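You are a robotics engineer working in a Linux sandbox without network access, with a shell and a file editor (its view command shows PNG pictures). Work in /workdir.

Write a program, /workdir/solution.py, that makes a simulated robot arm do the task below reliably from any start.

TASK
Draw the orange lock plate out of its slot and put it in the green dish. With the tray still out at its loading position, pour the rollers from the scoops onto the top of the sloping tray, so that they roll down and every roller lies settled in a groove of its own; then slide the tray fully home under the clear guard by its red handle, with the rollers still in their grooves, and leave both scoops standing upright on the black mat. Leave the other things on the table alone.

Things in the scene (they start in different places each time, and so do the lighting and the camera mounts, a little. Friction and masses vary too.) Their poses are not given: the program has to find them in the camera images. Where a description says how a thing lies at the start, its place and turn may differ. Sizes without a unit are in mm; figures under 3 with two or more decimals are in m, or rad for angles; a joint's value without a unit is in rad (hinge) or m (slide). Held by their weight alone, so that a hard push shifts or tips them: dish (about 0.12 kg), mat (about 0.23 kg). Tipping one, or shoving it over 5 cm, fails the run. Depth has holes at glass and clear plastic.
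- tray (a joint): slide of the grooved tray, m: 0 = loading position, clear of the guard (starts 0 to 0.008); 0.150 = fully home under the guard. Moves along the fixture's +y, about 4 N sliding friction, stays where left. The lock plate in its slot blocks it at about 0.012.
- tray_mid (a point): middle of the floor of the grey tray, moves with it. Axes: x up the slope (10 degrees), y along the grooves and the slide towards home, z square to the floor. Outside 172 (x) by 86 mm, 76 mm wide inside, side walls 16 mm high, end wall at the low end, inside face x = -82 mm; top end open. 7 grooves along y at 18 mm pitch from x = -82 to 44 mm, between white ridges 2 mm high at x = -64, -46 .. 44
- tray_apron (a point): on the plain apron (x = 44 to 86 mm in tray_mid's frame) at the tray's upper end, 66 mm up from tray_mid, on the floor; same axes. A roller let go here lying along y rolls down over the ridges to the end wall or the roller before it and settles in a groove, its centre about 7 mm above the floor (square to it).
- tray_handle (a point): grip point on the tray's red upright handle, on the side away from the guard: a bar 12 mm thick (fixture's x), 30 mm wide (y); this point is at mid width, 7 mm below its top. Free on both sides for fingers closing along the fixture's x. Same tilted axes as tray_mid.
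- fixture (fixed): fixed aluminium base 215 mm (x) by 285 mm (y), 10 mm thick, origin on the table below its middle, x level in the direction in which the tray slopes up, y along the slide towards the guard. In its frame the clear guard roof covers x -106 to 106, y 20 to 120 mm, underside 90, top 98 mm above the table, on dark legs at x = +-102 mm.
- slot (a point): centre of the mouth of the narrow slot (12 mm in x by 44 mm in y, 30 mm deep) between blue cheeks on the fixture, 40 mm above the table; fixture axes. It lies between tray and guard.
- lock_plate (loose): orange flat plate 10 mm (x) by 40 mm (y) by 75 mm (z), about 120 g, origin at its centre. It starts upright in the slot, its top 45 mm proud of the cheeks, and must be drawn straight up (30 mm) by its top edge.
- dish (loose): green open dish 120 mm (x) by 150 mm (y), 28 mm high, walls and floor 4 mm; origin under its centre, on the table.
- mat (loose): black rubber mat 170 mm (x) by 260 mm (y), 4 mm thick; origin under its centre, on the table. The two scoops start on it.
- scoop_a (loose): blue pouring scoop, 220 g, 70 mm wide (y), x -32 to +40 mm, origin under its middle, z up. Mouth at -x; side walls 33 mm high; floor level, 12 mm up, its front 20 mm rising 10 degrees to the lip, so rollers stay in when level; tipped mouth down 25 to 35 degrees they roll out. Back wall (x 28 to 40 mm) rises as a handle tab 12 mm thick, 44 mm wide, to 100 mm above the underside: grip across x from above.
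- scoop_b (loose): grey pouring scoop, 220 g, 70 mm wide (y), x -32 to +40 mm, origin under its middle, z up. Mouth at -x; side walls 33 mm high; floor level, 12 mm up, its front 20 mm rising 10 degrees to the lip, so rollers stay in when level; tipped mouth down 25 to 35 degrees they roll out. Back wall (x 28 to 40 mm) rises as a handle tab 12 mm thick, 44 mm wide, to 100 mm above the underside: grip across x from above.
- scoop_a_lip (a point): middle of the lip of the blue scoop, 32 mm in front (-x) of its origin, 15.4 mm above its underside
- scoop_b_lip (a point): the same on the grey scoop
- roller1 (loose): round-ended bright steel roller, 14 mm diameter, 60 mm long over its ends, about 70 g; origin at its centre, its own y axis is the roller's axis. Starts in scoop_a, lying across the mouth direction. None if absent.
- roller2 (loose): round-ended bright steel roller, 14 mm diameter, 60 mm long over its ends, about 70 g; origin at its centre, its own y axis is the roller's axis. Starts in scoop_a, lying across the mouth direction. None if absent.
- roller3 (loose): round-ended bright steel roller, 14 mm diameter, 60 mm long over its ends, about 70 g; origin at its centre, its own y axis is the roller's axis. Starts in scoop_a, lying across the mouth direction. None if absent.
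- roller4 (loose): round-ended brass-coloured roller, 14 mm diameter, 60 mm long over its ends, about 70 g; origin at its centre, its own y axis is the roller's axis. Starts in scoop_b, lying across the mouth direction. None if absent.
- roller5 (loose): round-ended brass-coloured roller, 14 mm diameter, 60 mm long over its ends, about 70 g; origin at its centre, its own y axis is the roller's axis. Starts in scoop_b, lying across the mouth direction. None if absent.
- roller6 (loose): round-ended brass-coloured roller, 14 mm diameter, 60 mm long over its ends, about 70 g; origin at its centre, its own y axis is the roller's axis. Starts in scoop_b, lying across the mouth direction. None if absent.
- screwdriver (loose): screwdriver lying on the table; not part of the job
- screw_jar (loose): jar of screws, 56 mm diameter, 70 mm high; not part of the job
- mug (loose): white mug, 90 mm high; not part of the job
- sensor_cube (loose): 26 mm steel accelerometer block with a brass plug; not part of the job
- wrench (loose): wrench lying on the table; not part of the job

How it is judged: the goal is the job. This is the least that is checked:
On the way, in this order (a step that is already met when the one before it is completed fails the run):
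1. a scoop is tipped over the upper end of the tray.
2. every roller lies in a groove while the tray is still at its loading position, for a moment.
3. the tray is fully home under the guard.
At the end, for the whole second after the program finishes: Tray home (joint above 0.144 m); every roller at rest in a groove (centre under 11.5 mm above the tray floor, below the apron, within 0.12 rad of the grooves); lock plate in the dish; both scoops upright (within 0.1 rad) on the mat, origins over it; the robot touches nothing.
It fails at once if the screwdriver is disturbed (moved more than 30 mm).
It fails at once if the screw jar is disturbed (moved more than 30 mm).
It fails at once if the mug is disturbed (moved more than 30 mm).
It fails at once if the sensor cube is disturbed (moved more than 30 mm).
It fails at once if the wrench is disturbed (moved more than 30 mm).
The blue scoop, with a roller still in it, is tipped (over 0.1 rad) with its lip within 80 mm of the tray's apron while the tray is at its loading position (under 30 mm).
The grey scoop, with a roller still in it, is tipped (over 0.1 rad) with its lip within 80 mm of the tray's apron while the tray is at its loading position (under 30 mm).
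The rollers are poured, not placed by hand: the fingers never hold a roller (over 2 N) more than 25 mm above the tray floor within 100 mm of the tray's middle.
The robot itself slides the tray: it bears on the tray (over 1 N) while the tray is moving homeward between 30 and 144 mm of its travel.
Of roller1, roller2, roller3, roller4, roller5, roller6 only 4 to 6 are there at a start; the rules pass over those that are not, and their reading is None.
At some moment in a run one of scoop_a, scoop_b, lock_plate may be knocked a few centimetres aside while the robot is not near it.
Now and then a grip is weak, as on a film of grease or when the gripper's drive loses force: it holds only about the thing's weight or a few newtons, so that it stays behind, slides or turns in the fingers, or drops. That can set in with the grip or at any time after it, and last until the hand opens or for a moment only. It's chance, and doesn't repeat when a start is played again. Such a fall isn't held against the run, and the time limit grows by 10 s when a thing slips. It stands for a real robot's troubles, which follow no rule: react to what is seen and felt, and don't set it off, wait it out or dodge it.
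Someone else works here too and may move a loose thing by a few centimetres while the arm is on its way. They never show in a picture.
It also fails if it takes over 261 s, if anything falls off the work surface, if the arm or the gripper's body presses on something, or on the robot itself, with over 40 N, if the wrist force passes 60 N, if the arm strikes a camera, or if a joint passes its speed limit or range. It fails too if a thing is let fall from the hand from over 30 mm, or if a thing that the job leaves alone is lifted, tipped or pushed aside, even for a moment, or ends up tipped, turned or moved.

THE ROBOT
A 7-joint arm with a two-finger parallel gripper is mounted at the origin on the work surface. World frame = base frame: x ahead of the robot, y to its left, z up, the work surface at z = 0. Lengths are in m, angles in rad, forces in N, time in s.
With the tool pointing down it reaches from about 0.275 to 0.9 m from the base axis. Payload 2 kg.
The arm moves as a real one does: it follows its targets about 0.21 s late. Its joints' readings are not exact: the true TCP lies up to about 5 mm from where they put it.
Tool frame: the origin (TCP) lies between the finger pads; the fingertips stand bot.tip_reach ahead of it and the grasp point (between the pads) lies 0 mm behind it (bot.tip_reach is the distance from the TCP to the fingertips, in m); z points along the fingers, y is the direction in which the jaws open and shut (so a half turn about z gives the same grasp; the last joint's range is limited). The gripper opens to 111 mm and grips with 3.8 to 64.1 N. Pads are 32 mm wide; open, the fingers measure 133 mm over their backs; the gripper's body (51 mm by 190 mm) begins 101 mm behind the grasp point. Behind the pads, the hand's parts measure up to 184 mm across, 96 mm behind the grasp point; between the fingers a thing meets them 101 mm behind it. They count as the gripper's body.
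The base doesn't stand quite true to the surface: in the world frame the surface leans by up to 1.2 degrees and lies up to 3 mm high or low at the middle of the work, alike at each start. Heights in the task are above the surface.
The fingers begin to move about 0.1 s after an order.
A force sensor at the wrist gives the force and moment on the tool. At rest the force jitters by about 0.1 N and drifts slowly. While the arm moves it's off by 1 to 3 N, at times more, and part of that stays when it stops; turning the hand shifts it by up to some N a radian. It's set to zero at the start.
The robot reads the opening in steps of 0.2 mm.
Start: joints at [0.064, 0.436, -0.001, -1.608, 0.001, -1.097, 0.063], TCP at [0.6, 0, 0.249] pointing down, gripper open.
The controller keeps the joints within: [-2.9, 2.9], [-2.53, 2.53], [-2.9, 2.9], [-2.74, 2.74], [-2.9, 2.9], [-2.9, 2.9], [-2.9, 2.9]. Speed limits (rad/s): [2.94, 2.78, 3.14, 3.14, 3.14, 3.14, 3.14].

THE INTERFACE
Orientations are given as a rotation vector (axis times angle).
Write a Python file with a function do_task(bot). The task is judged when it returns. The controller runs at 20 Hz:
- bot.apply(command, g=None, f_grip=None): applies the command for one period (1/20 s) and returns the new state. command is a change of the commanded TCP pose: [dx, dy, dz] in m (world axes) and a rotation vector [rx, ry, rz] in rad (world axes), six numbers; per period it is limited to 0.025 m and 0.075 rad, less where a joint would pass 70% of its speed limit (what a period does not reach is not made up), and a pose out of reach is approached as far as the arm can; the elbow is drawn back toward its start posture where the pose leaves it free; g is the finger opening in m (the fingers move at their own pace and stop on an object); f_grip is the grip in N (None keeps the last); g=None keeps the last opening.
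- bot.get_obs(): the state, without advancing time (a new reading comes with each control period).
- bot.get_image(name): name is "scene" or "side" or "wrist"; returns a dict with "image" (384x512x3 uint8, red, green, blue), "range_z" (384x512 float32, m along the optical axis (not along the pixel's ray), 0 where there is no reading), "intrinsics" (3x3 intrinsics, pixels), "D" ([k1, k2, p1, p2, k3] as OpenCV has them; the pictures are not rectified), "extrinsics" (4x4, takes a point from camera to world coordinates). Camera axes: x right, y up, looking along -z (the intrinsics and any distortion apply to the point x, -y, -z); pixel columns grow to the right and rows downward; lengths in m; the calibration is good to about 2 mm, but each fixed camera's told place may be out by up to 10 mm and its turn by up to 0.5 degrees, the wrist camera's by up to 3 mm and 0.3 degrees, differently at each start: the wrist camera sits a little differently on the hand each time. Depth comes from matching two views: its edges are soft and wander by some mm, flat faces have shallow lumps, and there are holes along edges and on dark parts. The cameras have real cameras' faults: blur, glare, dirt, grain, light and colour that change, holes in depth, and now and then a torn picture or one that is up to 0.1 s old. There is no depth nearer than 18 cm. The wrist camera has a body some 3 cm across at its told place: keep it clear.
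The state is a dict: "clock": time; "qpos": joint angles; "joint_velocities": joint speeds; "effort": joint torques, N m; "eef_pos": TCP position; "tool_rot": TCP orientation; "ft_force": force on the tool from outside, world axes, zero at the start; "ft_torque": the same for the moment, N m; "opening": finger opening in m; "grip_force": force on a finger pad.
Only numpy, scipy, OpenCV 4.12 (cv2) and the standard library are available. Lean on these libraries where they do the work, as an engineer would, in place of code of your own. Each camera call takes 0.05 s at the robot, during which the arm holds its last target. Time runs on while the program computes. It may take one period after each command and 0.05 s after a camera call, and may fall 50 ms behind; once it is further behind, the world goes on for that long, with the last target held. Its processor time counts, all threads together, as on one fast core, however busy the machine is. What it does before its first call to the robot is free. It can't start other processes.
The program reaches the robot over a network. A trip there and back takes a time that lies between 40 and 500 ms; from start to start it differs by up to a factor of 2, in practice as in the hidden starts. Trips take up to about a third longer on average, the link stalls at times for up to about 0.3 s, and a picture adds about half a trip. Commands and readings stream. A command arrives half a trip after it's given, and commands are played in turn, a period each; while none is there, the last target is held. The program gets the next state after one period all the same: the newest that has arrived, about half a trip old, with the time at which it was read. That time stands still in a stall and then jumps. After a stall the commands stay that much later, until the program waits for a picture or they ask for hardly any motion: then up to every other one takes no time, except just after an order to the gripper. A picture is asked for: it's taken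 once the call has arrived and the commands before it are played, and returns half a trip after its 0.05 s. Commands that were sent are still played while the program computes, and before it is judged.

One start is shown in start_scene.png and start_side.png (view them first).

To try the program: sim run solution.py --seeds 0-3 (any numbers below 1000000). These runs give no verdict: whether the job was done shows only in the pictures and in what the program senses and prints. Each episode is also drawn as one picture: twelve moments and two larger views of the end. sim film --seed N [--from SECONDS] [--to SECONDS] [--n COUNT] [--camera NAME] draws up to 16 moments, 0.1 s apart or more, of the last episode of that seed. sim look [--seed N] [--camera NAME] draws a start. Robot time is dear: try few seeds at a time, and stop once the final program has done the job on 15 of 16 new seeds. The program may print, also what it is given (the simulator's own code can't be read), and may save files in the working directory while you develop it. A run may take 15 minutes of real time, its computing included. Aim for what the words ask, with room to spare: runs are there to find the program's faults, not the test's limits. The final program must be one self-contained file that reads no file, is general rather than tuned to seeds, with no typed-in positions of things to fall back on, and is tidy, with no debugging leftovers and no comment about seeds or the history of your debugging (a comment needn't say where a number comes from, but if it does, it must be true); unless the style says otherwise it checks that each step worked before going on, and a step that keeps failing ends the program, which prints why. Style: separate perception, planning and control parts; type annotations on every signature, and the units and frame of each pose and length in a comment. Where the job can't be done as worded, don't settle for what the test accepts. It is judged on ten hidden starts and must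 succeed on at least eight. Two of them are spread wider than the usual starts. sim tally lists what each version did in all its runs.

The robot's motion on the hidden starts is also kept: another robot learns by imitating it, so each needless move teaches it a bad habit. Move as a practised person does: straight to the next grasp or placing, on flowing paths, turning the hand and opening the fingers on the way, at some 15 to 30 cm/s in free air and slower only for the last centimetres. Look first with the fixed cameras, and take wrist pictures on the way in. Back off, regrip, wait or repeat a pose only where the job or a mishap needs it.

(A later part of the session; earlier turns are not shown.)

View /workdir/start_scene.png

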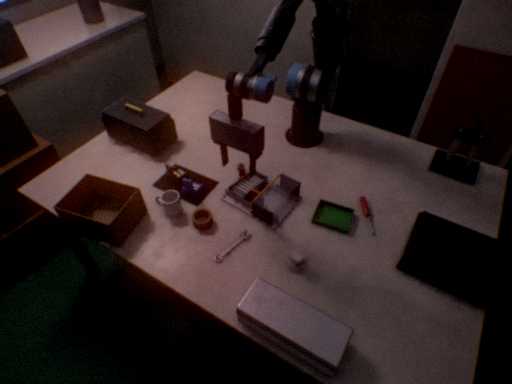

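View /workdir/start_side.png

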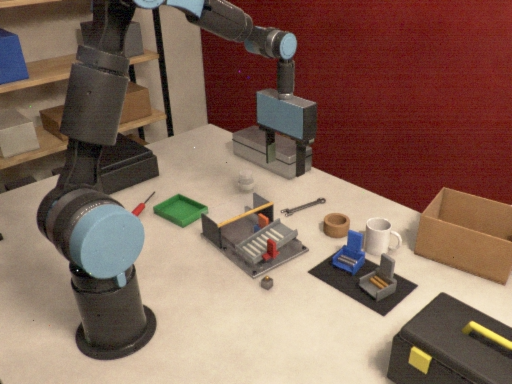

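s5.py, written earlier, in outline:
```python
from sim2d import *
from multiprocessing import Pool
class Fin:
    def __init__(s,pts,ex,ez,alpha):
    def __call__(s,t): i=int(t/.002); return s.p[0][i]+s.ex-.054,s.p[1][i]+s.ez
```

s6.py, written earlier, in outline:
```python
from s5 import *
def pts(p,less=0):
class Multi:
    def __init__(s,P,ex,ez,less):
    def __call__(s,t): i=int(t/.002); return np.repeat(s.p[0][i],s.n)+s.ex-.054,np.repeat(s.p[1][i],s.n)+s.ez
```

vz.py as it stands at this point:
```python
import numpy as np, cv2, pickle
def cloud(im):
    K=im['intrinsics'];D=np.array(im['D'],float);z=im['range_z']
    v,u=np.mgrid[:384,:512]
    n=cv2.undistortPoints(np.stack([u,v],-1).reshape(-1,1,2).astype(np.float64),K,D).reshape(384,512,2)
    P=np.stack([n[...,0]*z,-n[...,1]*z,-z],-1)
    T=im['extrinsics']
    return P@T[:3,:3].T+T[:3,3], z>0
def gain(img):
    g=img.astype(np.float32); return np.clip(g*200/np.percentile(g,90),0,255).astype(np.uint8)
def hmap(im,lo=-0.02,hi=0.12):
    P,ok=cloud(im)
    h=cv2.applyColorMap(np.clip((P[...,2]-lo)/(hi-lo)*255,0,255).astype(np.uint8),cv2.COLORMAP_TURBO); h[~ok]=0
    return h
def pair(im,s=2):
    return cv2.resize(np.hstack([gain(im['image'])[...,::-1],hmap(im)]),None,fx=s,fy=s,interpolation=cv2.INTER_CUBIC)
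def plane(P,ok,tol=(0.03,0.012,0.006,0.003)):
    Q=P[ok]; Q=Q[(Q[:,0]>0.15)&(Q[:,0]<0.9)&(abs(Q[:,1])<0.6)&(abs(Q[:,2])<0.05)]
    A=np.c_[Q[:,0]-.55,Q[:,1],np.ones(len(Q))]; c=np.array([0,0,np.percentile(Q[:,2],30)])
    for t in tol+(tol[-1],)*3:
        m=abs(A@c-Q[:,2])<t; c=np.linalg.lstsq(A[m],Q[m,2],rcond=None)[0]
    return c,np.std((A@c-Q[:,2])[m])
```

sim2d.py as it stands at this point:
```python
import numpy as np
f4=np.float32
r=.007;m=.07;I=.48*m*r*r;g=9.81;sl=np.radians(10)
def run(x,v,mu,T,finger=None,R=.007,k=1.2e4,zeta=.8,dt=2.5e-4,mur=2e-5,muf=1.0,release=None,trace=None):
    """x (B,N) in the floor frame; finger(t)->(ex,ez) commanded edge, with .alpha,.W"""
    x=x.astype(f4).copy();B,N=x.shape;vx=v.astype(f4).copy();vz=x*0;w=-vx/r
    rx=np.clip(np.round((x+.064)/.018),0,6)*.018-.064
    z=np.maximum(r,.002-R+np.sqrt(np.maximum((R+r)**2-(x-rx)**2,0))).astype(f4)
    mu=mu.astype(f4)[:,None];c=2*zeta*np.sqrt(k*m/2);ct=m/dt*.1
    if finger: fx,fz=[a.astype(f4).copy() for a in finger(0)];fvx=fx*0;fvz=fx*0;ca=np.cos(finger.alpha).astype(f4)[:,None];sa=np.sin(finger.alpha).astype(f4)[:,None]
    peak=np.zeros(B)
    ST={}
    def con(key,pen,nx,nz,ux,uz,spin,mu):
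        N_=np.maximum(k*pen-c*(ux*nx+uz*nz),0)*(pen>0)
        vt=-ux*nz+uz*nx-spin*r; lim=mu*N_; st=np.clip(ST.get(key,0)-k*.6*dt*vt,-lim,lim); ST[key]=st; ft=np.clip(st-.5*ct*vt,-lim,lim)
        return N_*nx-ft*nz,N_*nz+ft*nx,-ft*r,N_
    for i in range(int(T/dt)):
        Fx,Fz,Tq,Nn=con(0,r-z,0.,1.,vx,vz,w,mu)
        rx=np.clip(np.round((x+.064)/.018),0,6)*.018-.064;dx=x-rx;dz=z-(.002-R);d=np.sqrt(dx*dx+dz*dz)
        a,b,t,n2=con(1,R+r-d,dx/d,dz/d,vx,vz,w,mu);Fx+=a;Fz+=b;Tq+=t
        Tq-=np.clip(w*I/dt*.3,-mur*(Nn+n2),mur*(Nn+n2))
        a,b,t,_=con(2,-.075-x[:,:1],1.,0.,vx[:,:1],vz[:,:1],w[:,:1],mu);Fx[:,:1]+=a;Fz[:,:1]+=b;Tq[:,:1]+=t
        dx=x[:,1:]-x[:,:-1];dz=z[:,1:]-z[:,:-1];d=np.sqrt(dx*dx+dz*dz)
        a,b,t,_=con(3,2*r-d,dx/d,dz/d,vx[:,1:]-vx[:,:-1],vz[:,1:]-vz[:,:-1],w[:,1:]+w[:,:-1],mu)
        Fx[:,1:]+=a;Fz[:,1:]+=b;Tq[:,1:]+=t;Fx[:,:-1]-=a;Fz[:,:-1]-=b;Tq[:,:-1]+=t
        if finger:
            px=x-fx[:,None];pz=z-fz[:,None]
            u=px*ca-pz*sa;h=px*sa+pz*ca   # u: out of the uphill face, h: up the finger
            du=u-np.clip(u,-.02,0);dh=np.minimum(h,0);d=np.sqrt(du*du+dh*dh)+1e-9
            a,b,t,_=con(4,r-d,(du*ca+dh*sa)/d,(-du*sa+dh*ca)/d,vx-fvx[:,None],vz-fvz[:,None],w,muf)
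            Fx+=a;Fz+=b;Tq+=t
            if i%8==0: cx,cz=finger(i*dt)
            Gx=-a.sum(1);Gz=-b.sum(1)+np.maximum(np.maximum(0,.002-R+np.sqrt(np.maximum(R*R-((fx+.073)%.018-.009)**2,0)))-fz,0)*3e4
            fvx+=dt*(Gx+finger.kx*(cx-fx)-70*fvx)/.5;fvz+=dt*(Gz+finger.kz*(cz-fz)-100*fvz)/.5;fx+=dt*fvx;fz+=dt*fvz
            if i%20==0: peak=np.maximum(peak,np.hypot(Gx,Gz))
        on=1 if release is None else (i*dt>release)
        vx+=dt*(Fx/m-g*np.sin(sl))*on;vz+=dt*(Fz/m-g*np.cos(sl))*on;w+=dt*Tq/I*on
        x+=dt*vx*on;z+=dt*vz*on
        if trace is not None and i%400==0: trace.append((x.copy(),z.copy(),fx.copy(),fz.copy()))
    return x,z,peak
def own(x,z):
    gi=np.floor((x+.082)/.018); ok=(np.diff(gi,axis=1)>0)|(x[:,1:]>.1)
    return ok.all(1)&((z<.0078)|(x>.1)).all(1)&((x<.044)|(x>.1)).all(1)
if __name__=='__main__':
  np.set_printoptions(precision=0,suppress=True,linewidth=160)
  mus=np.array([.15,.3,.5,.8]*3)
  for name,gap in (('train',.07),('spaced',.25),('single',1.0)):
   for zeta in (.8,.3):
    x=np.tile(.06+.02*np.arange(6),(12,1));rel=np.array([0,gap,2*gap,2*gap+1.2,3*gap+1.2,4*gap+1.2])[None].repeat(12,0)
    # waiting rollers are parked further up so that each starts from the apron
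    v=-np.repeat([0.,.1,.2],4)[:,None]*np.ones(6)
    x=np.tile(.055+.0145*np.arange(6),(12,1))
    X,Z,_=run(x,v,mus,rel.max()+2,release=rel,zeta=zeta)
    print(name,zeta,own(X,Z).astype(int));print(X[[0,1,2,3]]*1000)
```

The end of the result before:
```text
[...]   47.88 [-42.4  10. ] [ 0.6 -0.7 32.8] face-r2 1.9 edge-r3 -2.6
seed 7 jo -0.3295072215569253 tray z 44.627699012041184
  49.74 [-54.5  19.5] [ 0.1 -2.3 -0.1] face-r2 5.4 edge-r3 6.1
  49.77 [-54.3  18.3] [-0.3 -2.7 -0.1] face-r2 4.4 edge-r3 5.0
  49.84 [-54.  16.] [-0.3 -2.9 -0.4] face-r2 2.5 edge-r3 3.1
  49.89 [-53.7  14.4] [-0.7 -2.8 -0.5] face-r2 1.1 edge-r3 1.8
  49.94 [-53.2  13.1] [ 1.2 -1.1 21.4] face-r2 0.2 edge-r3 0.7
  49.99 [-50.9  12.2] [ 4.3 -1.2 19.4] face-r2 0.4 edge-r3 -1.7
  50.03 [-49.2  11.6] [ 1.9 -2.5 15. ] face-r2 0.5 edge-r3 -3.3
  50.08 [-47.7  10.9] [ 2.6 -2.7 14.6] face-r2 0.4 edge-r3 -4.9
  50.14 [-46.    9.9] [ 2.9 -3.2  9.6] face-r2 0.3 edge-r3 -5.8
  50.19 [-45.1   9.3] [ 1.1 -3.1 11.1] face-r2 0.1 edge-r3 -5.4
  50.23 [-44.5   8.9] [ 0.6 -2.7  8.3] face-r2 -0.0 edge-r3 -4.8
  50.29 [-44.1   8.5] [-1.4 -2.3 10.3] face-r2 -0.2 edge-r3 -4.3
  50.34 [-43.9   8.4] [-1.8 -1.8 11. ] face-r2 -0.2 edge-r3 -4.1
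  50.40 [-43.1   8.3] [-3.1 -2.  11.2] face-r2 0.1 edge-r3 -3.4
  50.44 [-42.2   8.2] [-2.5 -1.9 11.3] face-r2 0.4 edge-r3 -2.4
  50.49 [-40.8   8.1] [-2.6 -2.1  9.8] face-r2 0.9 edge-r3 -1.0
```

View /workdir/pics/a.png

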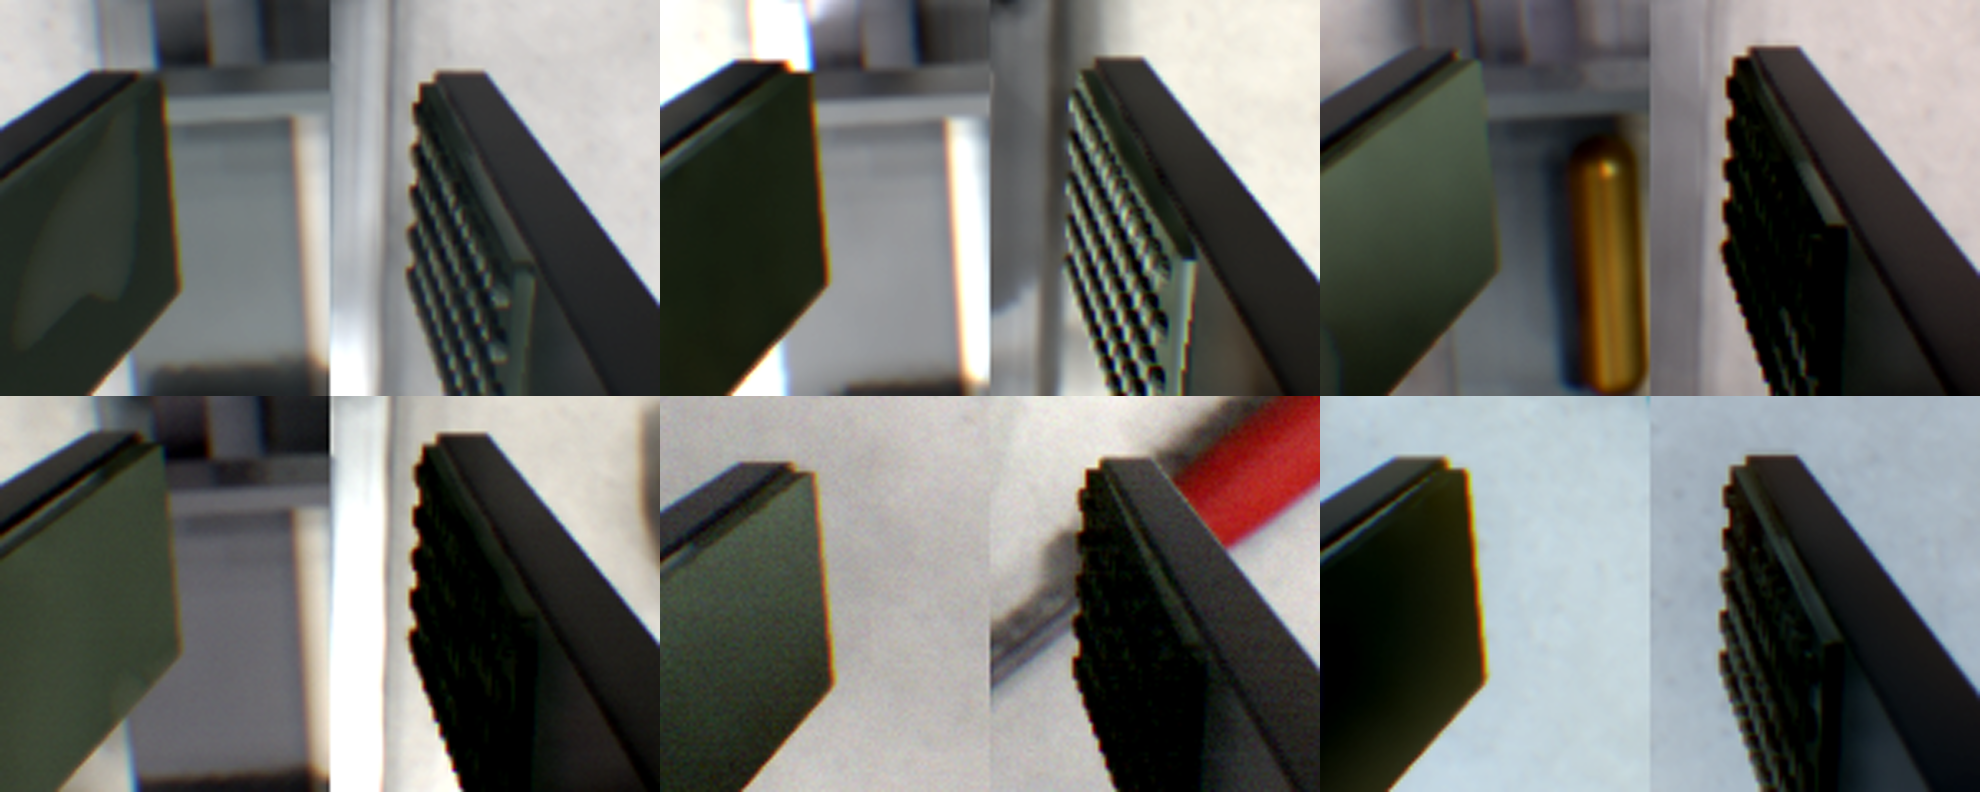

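```bash
cd /workdir; python3 - <<'E'
s=open('sim2d.py').read()
s=s.replace("release=None,trace=None)","release=None,trace=None,scoop=None,z0=None)")
s=s.replace("    mu=mu.astype","    if z0 is not None: z=np.where(z0>0,z0,z).astype(f4)\n    mu=mu.astype")
s=s.replace("        on=1 if","""        if scoop:
            if i%4==0: tx,tz,cp,sp,om=scoop(i*dt)
            px=x-tx;pz=z-tz;u=px*cp+pz*sp;h=-px*sp+pz*cp
            for key,(ax,az,bx,bz) in enumerate(((0,.0154,.02,.012),(.02,.012,.06,.012),(.06,.012,.06,.04))):
                q=np.clip(((u-ax)*(bx-ax)+(h-az)*(bz-az))/((bx-ax)**2+(bz-az)**2),0,1);du=u-ax-q*(bx-ax);dh=h-az-q*(bz-az);d=np.sqrt(du*du+dh*dh)+1e-9
                a,b,t,nn=con(10+key,(r-d)*(dh>-.004),(du*cp-dh*sp)/d,(du*sp+dh*cp)/d,vx+om*pz,vz-om*px,w,mu);Fx+=a;Fz+=b;Tq+=t-np.clip(w*I/dt*.3,-mur*nn,mur*nn)
        on=1 if""")
open('sim2d.py','w').write(s)
E
cat > s7.py <<'E'
from sim2d import *
from multiprocessing import Pool
import sys
np.set_printoptions(precision=2,suppress=True,linewidth=200)
def ev(a):
    prof,tx,tz,zeta=a;out=[];rng=np.random.default_rng(1)
    ts,th=np.array(prof).T;t=np.arange(0,ts[-1]+3,.001);h=np.hanning(450);h/=h.sum()
    TH=np.radians(np.convolve(np.pad(np.interp(t,ts,th),(449,0),'edge'),h,'valid')-10);OM=np.gradient(TH,.001)
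    for old,new in ((0,1),(0,2),(0,3),(3,1),(2,2),(3,3)):
        B=96;mu=rng.uniform(.18,.5,B);X0=(tx/1e3+rng.uniform(-.003,.003,(B,1))).astype(f4);Z0=(tz/1e3+rng.uniform(-.0015,.0015,(B,1))).astype(f4);e=np.radians(rng.uniform(-1.5,1.5,(B,1)))
        def sc(t): i=int(t/.001);p=TH[i]+e;return X0,Z0,np.cos(p).astype(f4),np.sin(p).astype(f4),f4(OM[i])
        _,_,c,s,_=sc(0);u=.053-.014*np.arange(new)[::-1];hh=.019
        x=np.c_[np.tile([-.075,-.0611,-.0471][:old],(B,1)),X0+u*c-hh*s];z=np.c_[np.zeros((B,old)),Z0+u*s+hh*c]
        X,Z,_=run(x,x*0,mu,ts[-1]+1.5,scoop=sc,z0=z,dt=3e-4,zeta=zeta)
        out.append(f"{old}+{new}: heap {(Z.max(1)>.011).mean():.2f} apron {(X.max(1)>.044).mean():.2f} early {((X.max(1)>-.068+.018*(old+new-1))&(X.max(1)<.044)).mean():.2f}")
    return f"{a}\n   "+' | '.join(out)
fast=[(0,-4),(.4,0),(1.4,28)]
def two(rate,hold=.5): return [(0,-4),(.4,4),(.4+hold,5),(.4+hold+9/rate,14),(.8+hold+9/rate,26)]
if __name__=='__main__':
  C=[(fast,76,7,.8),(fast,76,7,.4),(fast,88,2,.8),(fast,84,5,.8)]+[(two(r),x,z,.8) for r in (12,6,3) for x,z in ((76,7),(84,4),(90,0),(72,4))]
  for s in Pool(4).imap(ev,C): print(s,flush=True)
E
time OMP_NUM_THREADS=1 python3 s7.py
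```

```text
([(0, -4), (0.4, 0), (1.4, 28)], 76, 7, 0.8)
   0+1: heap 0.00 apron 0.00 early 0.00 | 0+2: heap 0.00 apron 0.00 early 0.00 | 0+3: heap 0.00 apron 0.01 early 0.00 | 3+1: heap 0.00 apron 0.00 early 0.00 | 2+2: heap 0.00 apron 0.00 early 0.00 | 3+3: heap 0.00 apron 0.02 early 0.00
([(0, -4), (0.4, 0), (1.4, 28)], 76, 7, 0.4)
   0+1: heap 0.00 apron 0.00 early 0.00 | 0+2: heap 0.00 apron 0.00 early 0.00 | 0+3: heap 0.00 apron 0.01 early 0.00 | 3+1: heap 0.00 apron 0.00 early 0.00 | 2+2: heap 0.07 apron 0.00 early 0.00 | 3+3: heap 0.00 apron 0.02 early 0.00
([(0, -4), (0.4, 0), (1.4, 28)], 88, 2, 0.8)
   0+1: heap 0.00 apron 0.00 early 0.00 | 0+2: heap 0.00 apron 0.00 early 0.00 | 0+3: heap 0.00 apron 0.00 early 0.00 | 3+1: heap 0.00 apron 0.00 early 0.00 | 2+2: heap 0.00 apron 0.00 early 0.00 | 3+3: heap 0.00 apron 0.00 early 0.00
([(0, -4), (0.4, 0), (1.4, 28)], 84, 5, 0.8)
   0+1: heap 0.00 apron 0.00 early 0.00 | 0+2: heap 0.00 apron 0.00 early 0.00 | 0+3: heap 0.00 apron 0.00 early 0.00 | 3+1: heap 0.00 apron 0.00 early 0.00 | 2+2: heap 0.00 apron 0.00 early 0.00 | 3+3: heap 0.00 apron 0.00 early 0.00
([(0, -4), (0.4, 4), (0.9, 5), (1.65, 14), (2.05, 26)], 76, 7, 0.8)
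   0+1: heap 0.00 apron 0.00 early 0.00 | 0+2: heap 0.00 apron 0.00 early 0.00 | 0+3: heap 0.00 apron 0.00 early 0.00 | 3+1: heap 0.00 apron 0.00 early 0.00 | 2+2: heap 0.00 apron 0.00 early 0.00 | 3+3: heap 0.00 apron 0.00 early 0.00
([(0, -4), (0.4, 4), (0.9, 5), (1.65, 14), (2.05, 26)], 84, 4, 0.8)
   0+1: heap 0.00 apron 0.00 early 0.00 | 0+2: heap 0.00 apron 0.00 early 0.00 | 0+3: heap 0.00 apron 0.00 early 0.00 | 3+1: heap 0.00 apron 0.00 early 0.00 | 2+2: heap 0.00 apron 0.00 early 0.00 | 3+3: heap 0.00 apron 0.00 early 0.00
([(0, -4), (0.4, 4), (0.9, 5), (1.65, 14), (2.05, 26)], 90, 0, 0.8)
   0+1: heap 0.00 apron 0.00 early 0.00 | 0+2: heap 0.00 apron 0.00 early 0.00 | 0+3: heap 0.00 apron 0.00 early 0.00 | 3+1: heap 0.00 apron 0.00 early 0.00 | 2+2: heap 0.00 apron 0.00 early 0.00 | 3+3: heap 0.00 apron 0.00 early 0.00
([(0, -4), (0.4, 4), (0.9, 5), (1.65, 14), (2.05, 26)], 72, 4, 0.8)
   0+1: heap 0.00 apron 0.00 early 0.00 | 0+2: heap 0.00 apron 0.00 early 0.00 | 0+3: heap 0.00 apron 0.00 early 0.00 | 3+1: heap 0.00 apron 0.00 early 0.00 | 2+2: heap 0.00 apron 0.00 early 0.00 | 3+3: heap 0.00 apron 0.03 early 0.00
([(0, -4), (0.4, 4), (0.9, 5), (2.4, 14), (2.8, 26)], 76, 7, 0.8)
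   0+1: heap 0.00 apron 0.00 early 0.00 | 0+2: heap 0.00 apron 0.00 early 0.00 | 0+3: heap 0.00 apron 0.00 early 0.00 | 3+1: heap 0.00 apron 0.00 early 0.00 | 2+2: heap 0.00 apron 0.00 early 0.00 | 3+3: heap 0.00 apron 0.00 early 0.00
([(0, -4), (0.4, 4), (0.9, 5), (2.4, 14), (2.8, 26)], 84, 4, 0.8)
   0+1: heap 0.00 apron 0.00 early 0.00 | 0+2: heap 0.00 apron 0.00 early 0.00 | 0+3: heap 0.00 apron 0.00 early 0.00 | 3+1: heap 0.00 apron 0.00 early 0.00 | 2+2: heap 0.00 apron 0.00 early 0.00 | 3+3: heap 0.00 apron 0.00 early 0.00
([(0, -4), (0.4, 4), (0.9, 5), (2.4, 14), (2.8, 26)], 90, 0, 0.8)
   0+1: heap 0.00 apron 0.00 early 0.00 | 0+2: heap 0.00 apron 0.00 early 0.00 | 0+3: heap 0.00 apron 0.00 early 0.00 | 3+1: heap 0.00 apron 0.00 early 0.00 | 2+2: heap 0.00 apron 0.00 early 0.00 | 3+3: heap 0.00 apron 0.00 early 0.00
([(0, -4), (0.4, 4), (0.9, 5), (2.4, 14), (2.8, 26)], 72, 4, 0.8)
   0+1: heap 0.00 apron 0.00 early 0.00 | 0+2: heap 0.00 apron 0.00 early 0.00 | 0+3: heap 0.00 apron 0.00 early 0.00 | 3+1: heap 0.00 apron 0.00 early 0.00 | 2+2: heap 0.00 apron 0.00 early 0.00 | 3+3: heap 0.00 apron 0.00 early 0.00
([(0, -4), (0.4, 4), (0.9, 5), (3.9, 14), (4.3, 26)], 76, 7, 0.8)
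   0+1: heap 0.00 apron 0.00 early 0.00 | 0+2: heap 0.00 apron 0.00 early 0.00 | 0+3: heap 0.00 apron 0.00 early 0.00 | 3+1: heap 0.00 apron 0.00 early 0.00 | 2+2: heap 0.00 apron 0.00 early 0.00 | 3+3: heap 0.00 apron 0.00 early 0.00
([(0, -4), (0.4, 4), (0.9, 5), (3.9, 14), (4.3, 26)], 84, 4, 0.8)
   0+1: heap 0.00 apron 0.00 early 0.00 | 0+2: heap 0.00 apron 0.00 early 0.00 | 0+3: heap 0.00 apron 0.00 early 0.00 | 3+1: heap 0.00 apron 0.00 early 0.00 | 2+2: heap 0.00 apron 0.00 early 0.00 | 3+3: heap 0.00 apron 0.00 early 0.00
([(0, -4), (0.4, 4), (0.9, 5), (3.9, 14), (4.3, 26)], 90, 0, 0.8)
   0+1: heap 0.00 apron 0.00 early 0.00 | 0+2: heap 0.00 apron 0.00 early 0.00 | 0+3: heap 0.00 apron 0.00 early 0.00 | 3+1: heap 0.00 apron 0.00 early 0.00 | 2+2: heap 0.00 apron 0.00 early 0.00 | 3+3: heap 0.00 apron 0.00 early 0.00
([(0, -4), (0.4, 4), (0.9, 5), (3.9, 14), (4.3, 26)], 72, 4, 0.8)
   0+1: heap 0.00 apron 0.00 early 0.00 | 0+2: heap 0.00 apron 0.00 early 0.00 | 0+3: heap 0.00 apron 0.00 early 0.00 | 3+1: heap 0.00 apron 0.00 early 0.00 | 2+2: heap 0.00 apron 0.00 early 0.00 | 3+3: heap 0.00 apron 0.00 early 0.00

real	4m16.049s
user	16m37.306s
sys	0m0.257s
```

```bash
cd /workdir; sim film --seed 4 --from 34.8 --to 36.3 --camera wrist --n 16; sim film --seed 2 --from 20.3 --to 21.4 --camera wrist --n 12
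```

```text
picture: /workdir/pics/part_3_4.png
picture: /workdir/pics/part_4_2.png
```

View /workdir/pics/part_3_4.png

View /workdir/pics/part_4_2.png

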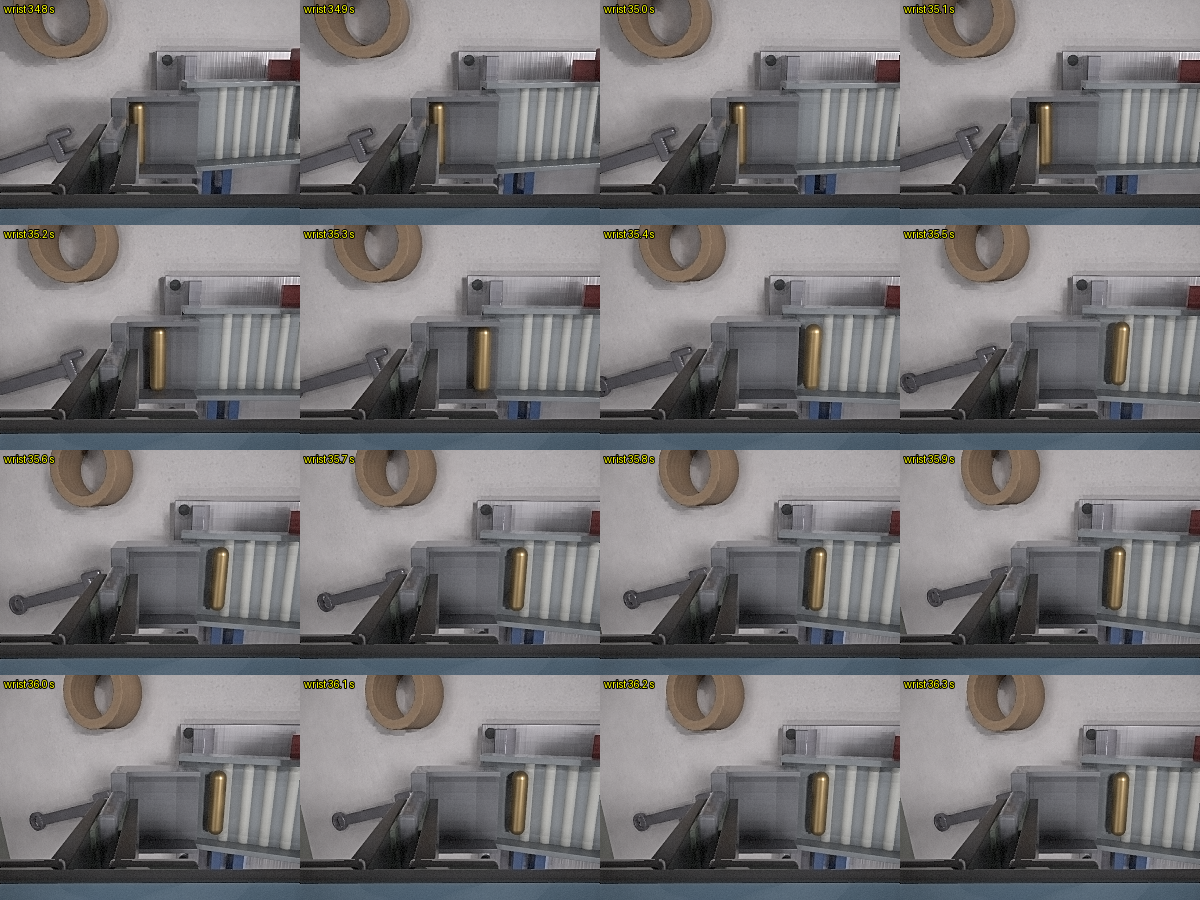

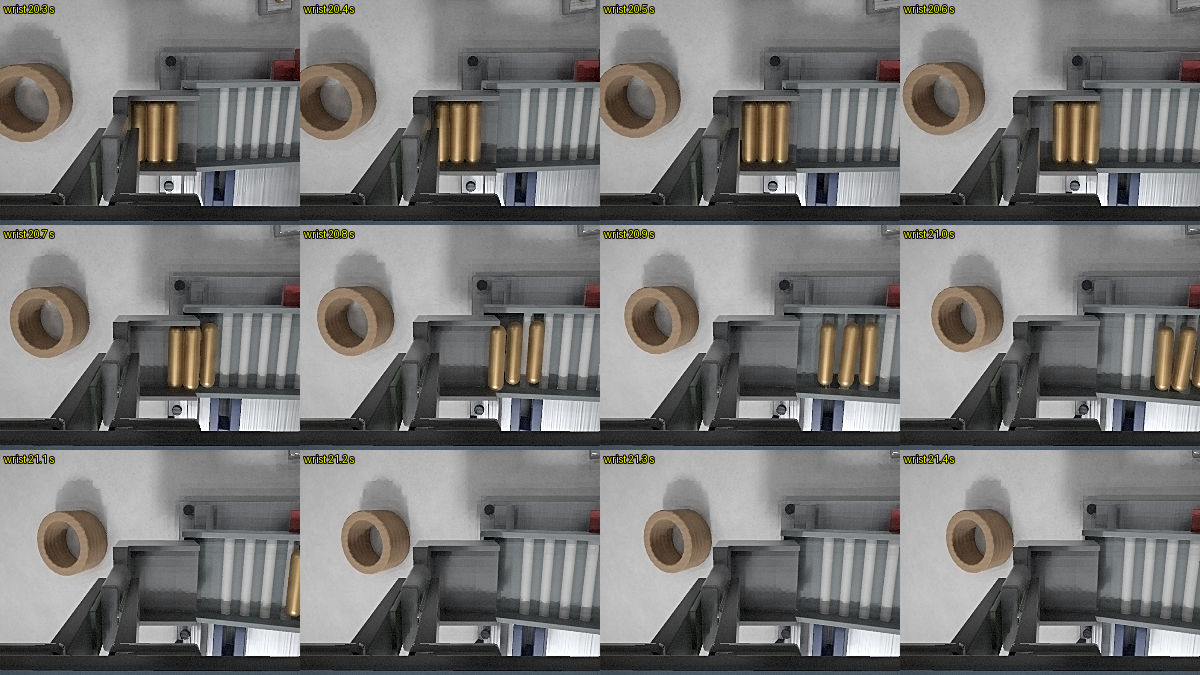

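```bash
cd /workdir; cat > s8.py <<'E'
from s5 import *
import s6
EX=np.array([-2.2,0,2.2]);EZ=np.array([-.7,0,.7,1.4])
def zc(x,al):
    a=np.radians(al);return np.maximum(8.7+(7-(x+61.1)*np.sin(a))/np.cos(a),9+np.sqrt(np.maximum(49-(x+47.1)**2,0))*(x>-54))
def pts(p,less=0):
    al,x0,x1,z1,x2,z2,x3,z3,x4,z4=p
    return [(x0,2,0),(x0,-2,10),(x1,z1,25),(x2-less*.5,z2,25),(x3-less,z3-less*.4,22),(x4,z4,22),(x4,12,60)]
s6.pts=pts
def evp(a):
    P,N,less=a
    ez,ex,mu=[q.ravel() for q in np.meshgrid(EZ/1000,EX/1000,MU,indexing='ij')]
    x=np.tile([-.075,-.0611,-.0471,-.0332,-.0192,-.003][:N],(len(ez)*len(P),1))
    F=s6.Multi(P,ex,ez,less);F.kz=1e4
    F.ez=F.ez+np.concatenate([zc(-54+p[1]+ex*1000,p[0])/1000 for p in P]).astype(f4)
    X,Z,pk=run(x,x*0,np.tile(mu,len(P)),F.T+.9,F,muf=1.2,dt=3e-4)
    ok=own(X,Z).reshape(len(P),-1);pk=pk.reshape(len(P),-1);bad=(Z.max(1)>.011).reshape(len(P),-1)
    return np.c_[ok.mean(1),pk.mean(1),pk.max(1),bad.mean(1)]
if __name__=='__main__':
  mu=np.array([26,-2,5,-5,13.6,-8,22.8,-3,9,.5]);sd=np.array([4,1,1.5,.8,1.5,.8,1,1.2,1.5,1.]);rng=np.random.default_rng(0);pool=Pool(4)
  for it in range(6):
    P=mu+sd*rng.standard_normal((56,10));P[0]=mu;P[:,5]=np.maximum(P[:,5],-8.7)
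    r=np.vstack(pool.map(evp,[(q,6,0) for q in np.split(P,4)]));J=r[:,0]-.01*r[:,1]-.003*r[:,2]-2*r[:,3]
    e=np.argsort(-J)[:10];mu=P[e].mean(0);sd=.4*sd+.6*P[e].std(0)+.05;print(it,r[0],r[e[0]],mu,flush=True)
  for N in (3,4,5,6): print(N,np.vstack(pool.map(evp,[([mu],N,l) for l in (0,2,4,6)])).ravel())
E
time OMP_NUM_THREADS=1 python3 s8.py
```

```text
0 [ 1.   10.38 19.48  0.  ] [ 1.   10.38 19.48  0.  ] [25.83 -1.78  5.53 -5.09 14.21 -8.09 22.23 -2.93  8.69  1.16]
1 [ 1.   10.56 20.69  0.  ] [ 1.    8.92 18.26  0.  ] [26.18 -1.8   5.76 -4.99 14.18 -7.78 22.3  -2.55  8.41  1.61]
2 [ 1.    9.68 19.25  0.  ] [ 1.    9.68 19.25  0.  ] [26.69 -1.63  5.7  -5.22 14.36 -7.84 22.4  -2.49  8.67  1.7 ]
3 [ 1.  10.1 20.4  0. ] [ 1.    9.09 17.03  0.  ] [26.48 -1.79  6.2  -5.09 14.69 -7.7  22.47 -2.23  8.93  1.77]
4 [ 1.    9.43 19.28  0.  ] [ 1.    8.86 17.28  0.  ] [26.59 -1.93  6.57 -5.27 14.61 -7.68 22.36 -2.45 10.14  1.5 ]
5 [ 1.    9.34 18.79  0.  ] [ 1.    8.97 15.46  0.  ] [27.35 -1.83  6.85 -5.25 14.64 -7.55 22.41 -2.11 10.51  1.4 ]
3 [ 1.    8.55 17.85  0.    1.    7.91 16.92  0.    1.    7.35 16.03  0.    1.    7.   15.18  0.  ]
4 [ 0.92  8.65 18.    0.    1.    7.97 16.95  0.    1.    7.49 16.16  0.    1.    7.19 15.23  0.  ]
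5 [ 1.    9.46 19.78  0.    1.    8.99 18.82  0.    1.    8.54 17.9   0.    1.    8.35 17.11  0.  ]
6 [ 1.    9.03 18.62  0.    0.83  8.72 17.77  0.    0.5   8.57 16.98  0.    0.31  8.61 17.03  0.  ]

real	1m47.333s
user	6m43.423s
sys	0m0.186s
```

```bash
cd /workdir; grep -E "^seed|spot plate|dish 0" last.txt | cut -c1-150; python3 - <<'E'
from vz import *
r=[]
for s in (2,3,4,5,6,7):
  d=pickle.load(open(f'rec/s{s}.pkl','rb'))
  n,im,o=[x for x in d['shots'][2:] if x[0]=='side'][0]
  r.append(cv2.resize(np.hstack([im['image'][150:250,100:260,::-1],hmap(im)[150:250,100:260]]),None,fx=3,fy=3,interpolation=cv2.INTER_CUBIC))
cv2.imwrite('pics/a.png',np.vstack([np.hstack(r[i:i+2]) for i in (0,2,4)]))
E
```

View /workdir/pics/a.png

```text
seed 2: ran (45.12 s, 2.06 s of it while the program computed)
    dish 0.6262 0.9571 <536.1 299.5 0.8 | 0.2 0.5 -2.7> <-1.7 -1.0 -11.8 | -0.4 0.8 12.3>
     spot plate [-0.0356 -0.0111  0.0102]
seed 3: ran (56.25 s, 2.53 s of it while the program computed)
    dish 0.7356 0.9632 <505.0 387.1 0.6 | 0.2 0.3 -2.7> <-33.0 8.8 4.8 | 0.3 0.1 -32.7>
     spot plate [-0.0054 -0.0158  0.0101]
     spot plate [0.0027 0.0773 0.0071]
    dish 0.7061 0.8489 <502.5 395.0 0.4 | 0.2 0.3 -2.5> <-2.9 7.7 -0.2 | 0.0 0.0 0.2>
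     spot plate [-0.0177  0.0496  0.0141]
seed 4: ran (46.88 s, 2.1 s of it while the program computed)
    dish 0.6671 0.9582 <464.1 423.0 -2.3 | 0.2 0.3 -2.2> <13.3 -2.8 -8.6 | -0.4 -0.2 27.8>
     spot plate [ 0.   -0.76  0.  ] [-0.03 -0.61  0.  ] [-0.0098 -0.0199  0.0134] [ 0.09 -0.8   0.  ] [ 0.28 -0.56  0.01]
seed 5: ran (57.86 s, 2.3 s of it while the program computed)
    dish 0.7302 0.9592 <557.1 395.2 0.3 | 0.1 0.4 -2.4> <18.6 -18.0 -17.2 | -0.5 0.2 27.6>
     spot plate [ 0.0056 -0.0311  0.0164]
     spot plate [ 0.0071 -0.0607  0.0126]
seed 6: ran (53.02 s, 3.32 s of it while the program computed)
    dish 0.7764 0.9697 <375.5 387.9 3.3 | 0.2 0.3 -16.8> <-9.6 -35.8 -8.8 | -0.2 0.4 -1.8>
     spot plate [ 0.32 -0.66  0.  ]
    dish 0.7494 0.8347 <375.7 388.3 3.2 | 0.2 0.3 -17.1> <0.1 0.5 -0.1 | -0.0 0.0 -0.3>
     spot plate [ 0.0017 -0.001   0.0139]
seed 7: ran (62.29 s, 2.43 s of it while the program computed)
    dish 0.6599 0.9463 <528.6 267.9 1.4 | 0.3 0.5 -8.5> <16.2 -4.0 -1.5 | -0.1 0.3 6.5>
     spot plate
    dish 0.7457 0.8255 <528.7 267.9 1.3 | 0.3 0.5 -8.3> <0.1 -0.0 -0.2 | -0.0 0.0 0.2>
     spot plate [ 0.0022 -0.0012  0.0141]
     spot plate [-0.05 -0.7   0.  ]
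    dish 0.7198 0.8275 <528.5 267.7 1.2 | 0.3 0.5 -8.1> <-0.1 -0.2 -0.0 | 0.0 0.0 0.1>
     spot plate [ 0.0013 -0.0017  0.014 ]
seed 2 drawn, picture: /workdir/pics/film_23_2.png
seed 3 drawn, picture: /workdir/pics/film_23_3.png
seed 4 drawn, picture: /workdir/pics/film_23_4.png
seed 5 drawn, picture: /workdir/pics/film_23_5.png
seed 6 drawn, picture: /workdir/pics/film_23_6.png
seed 7 drawn, picture: /workdir/pics/film_23_7.png
```

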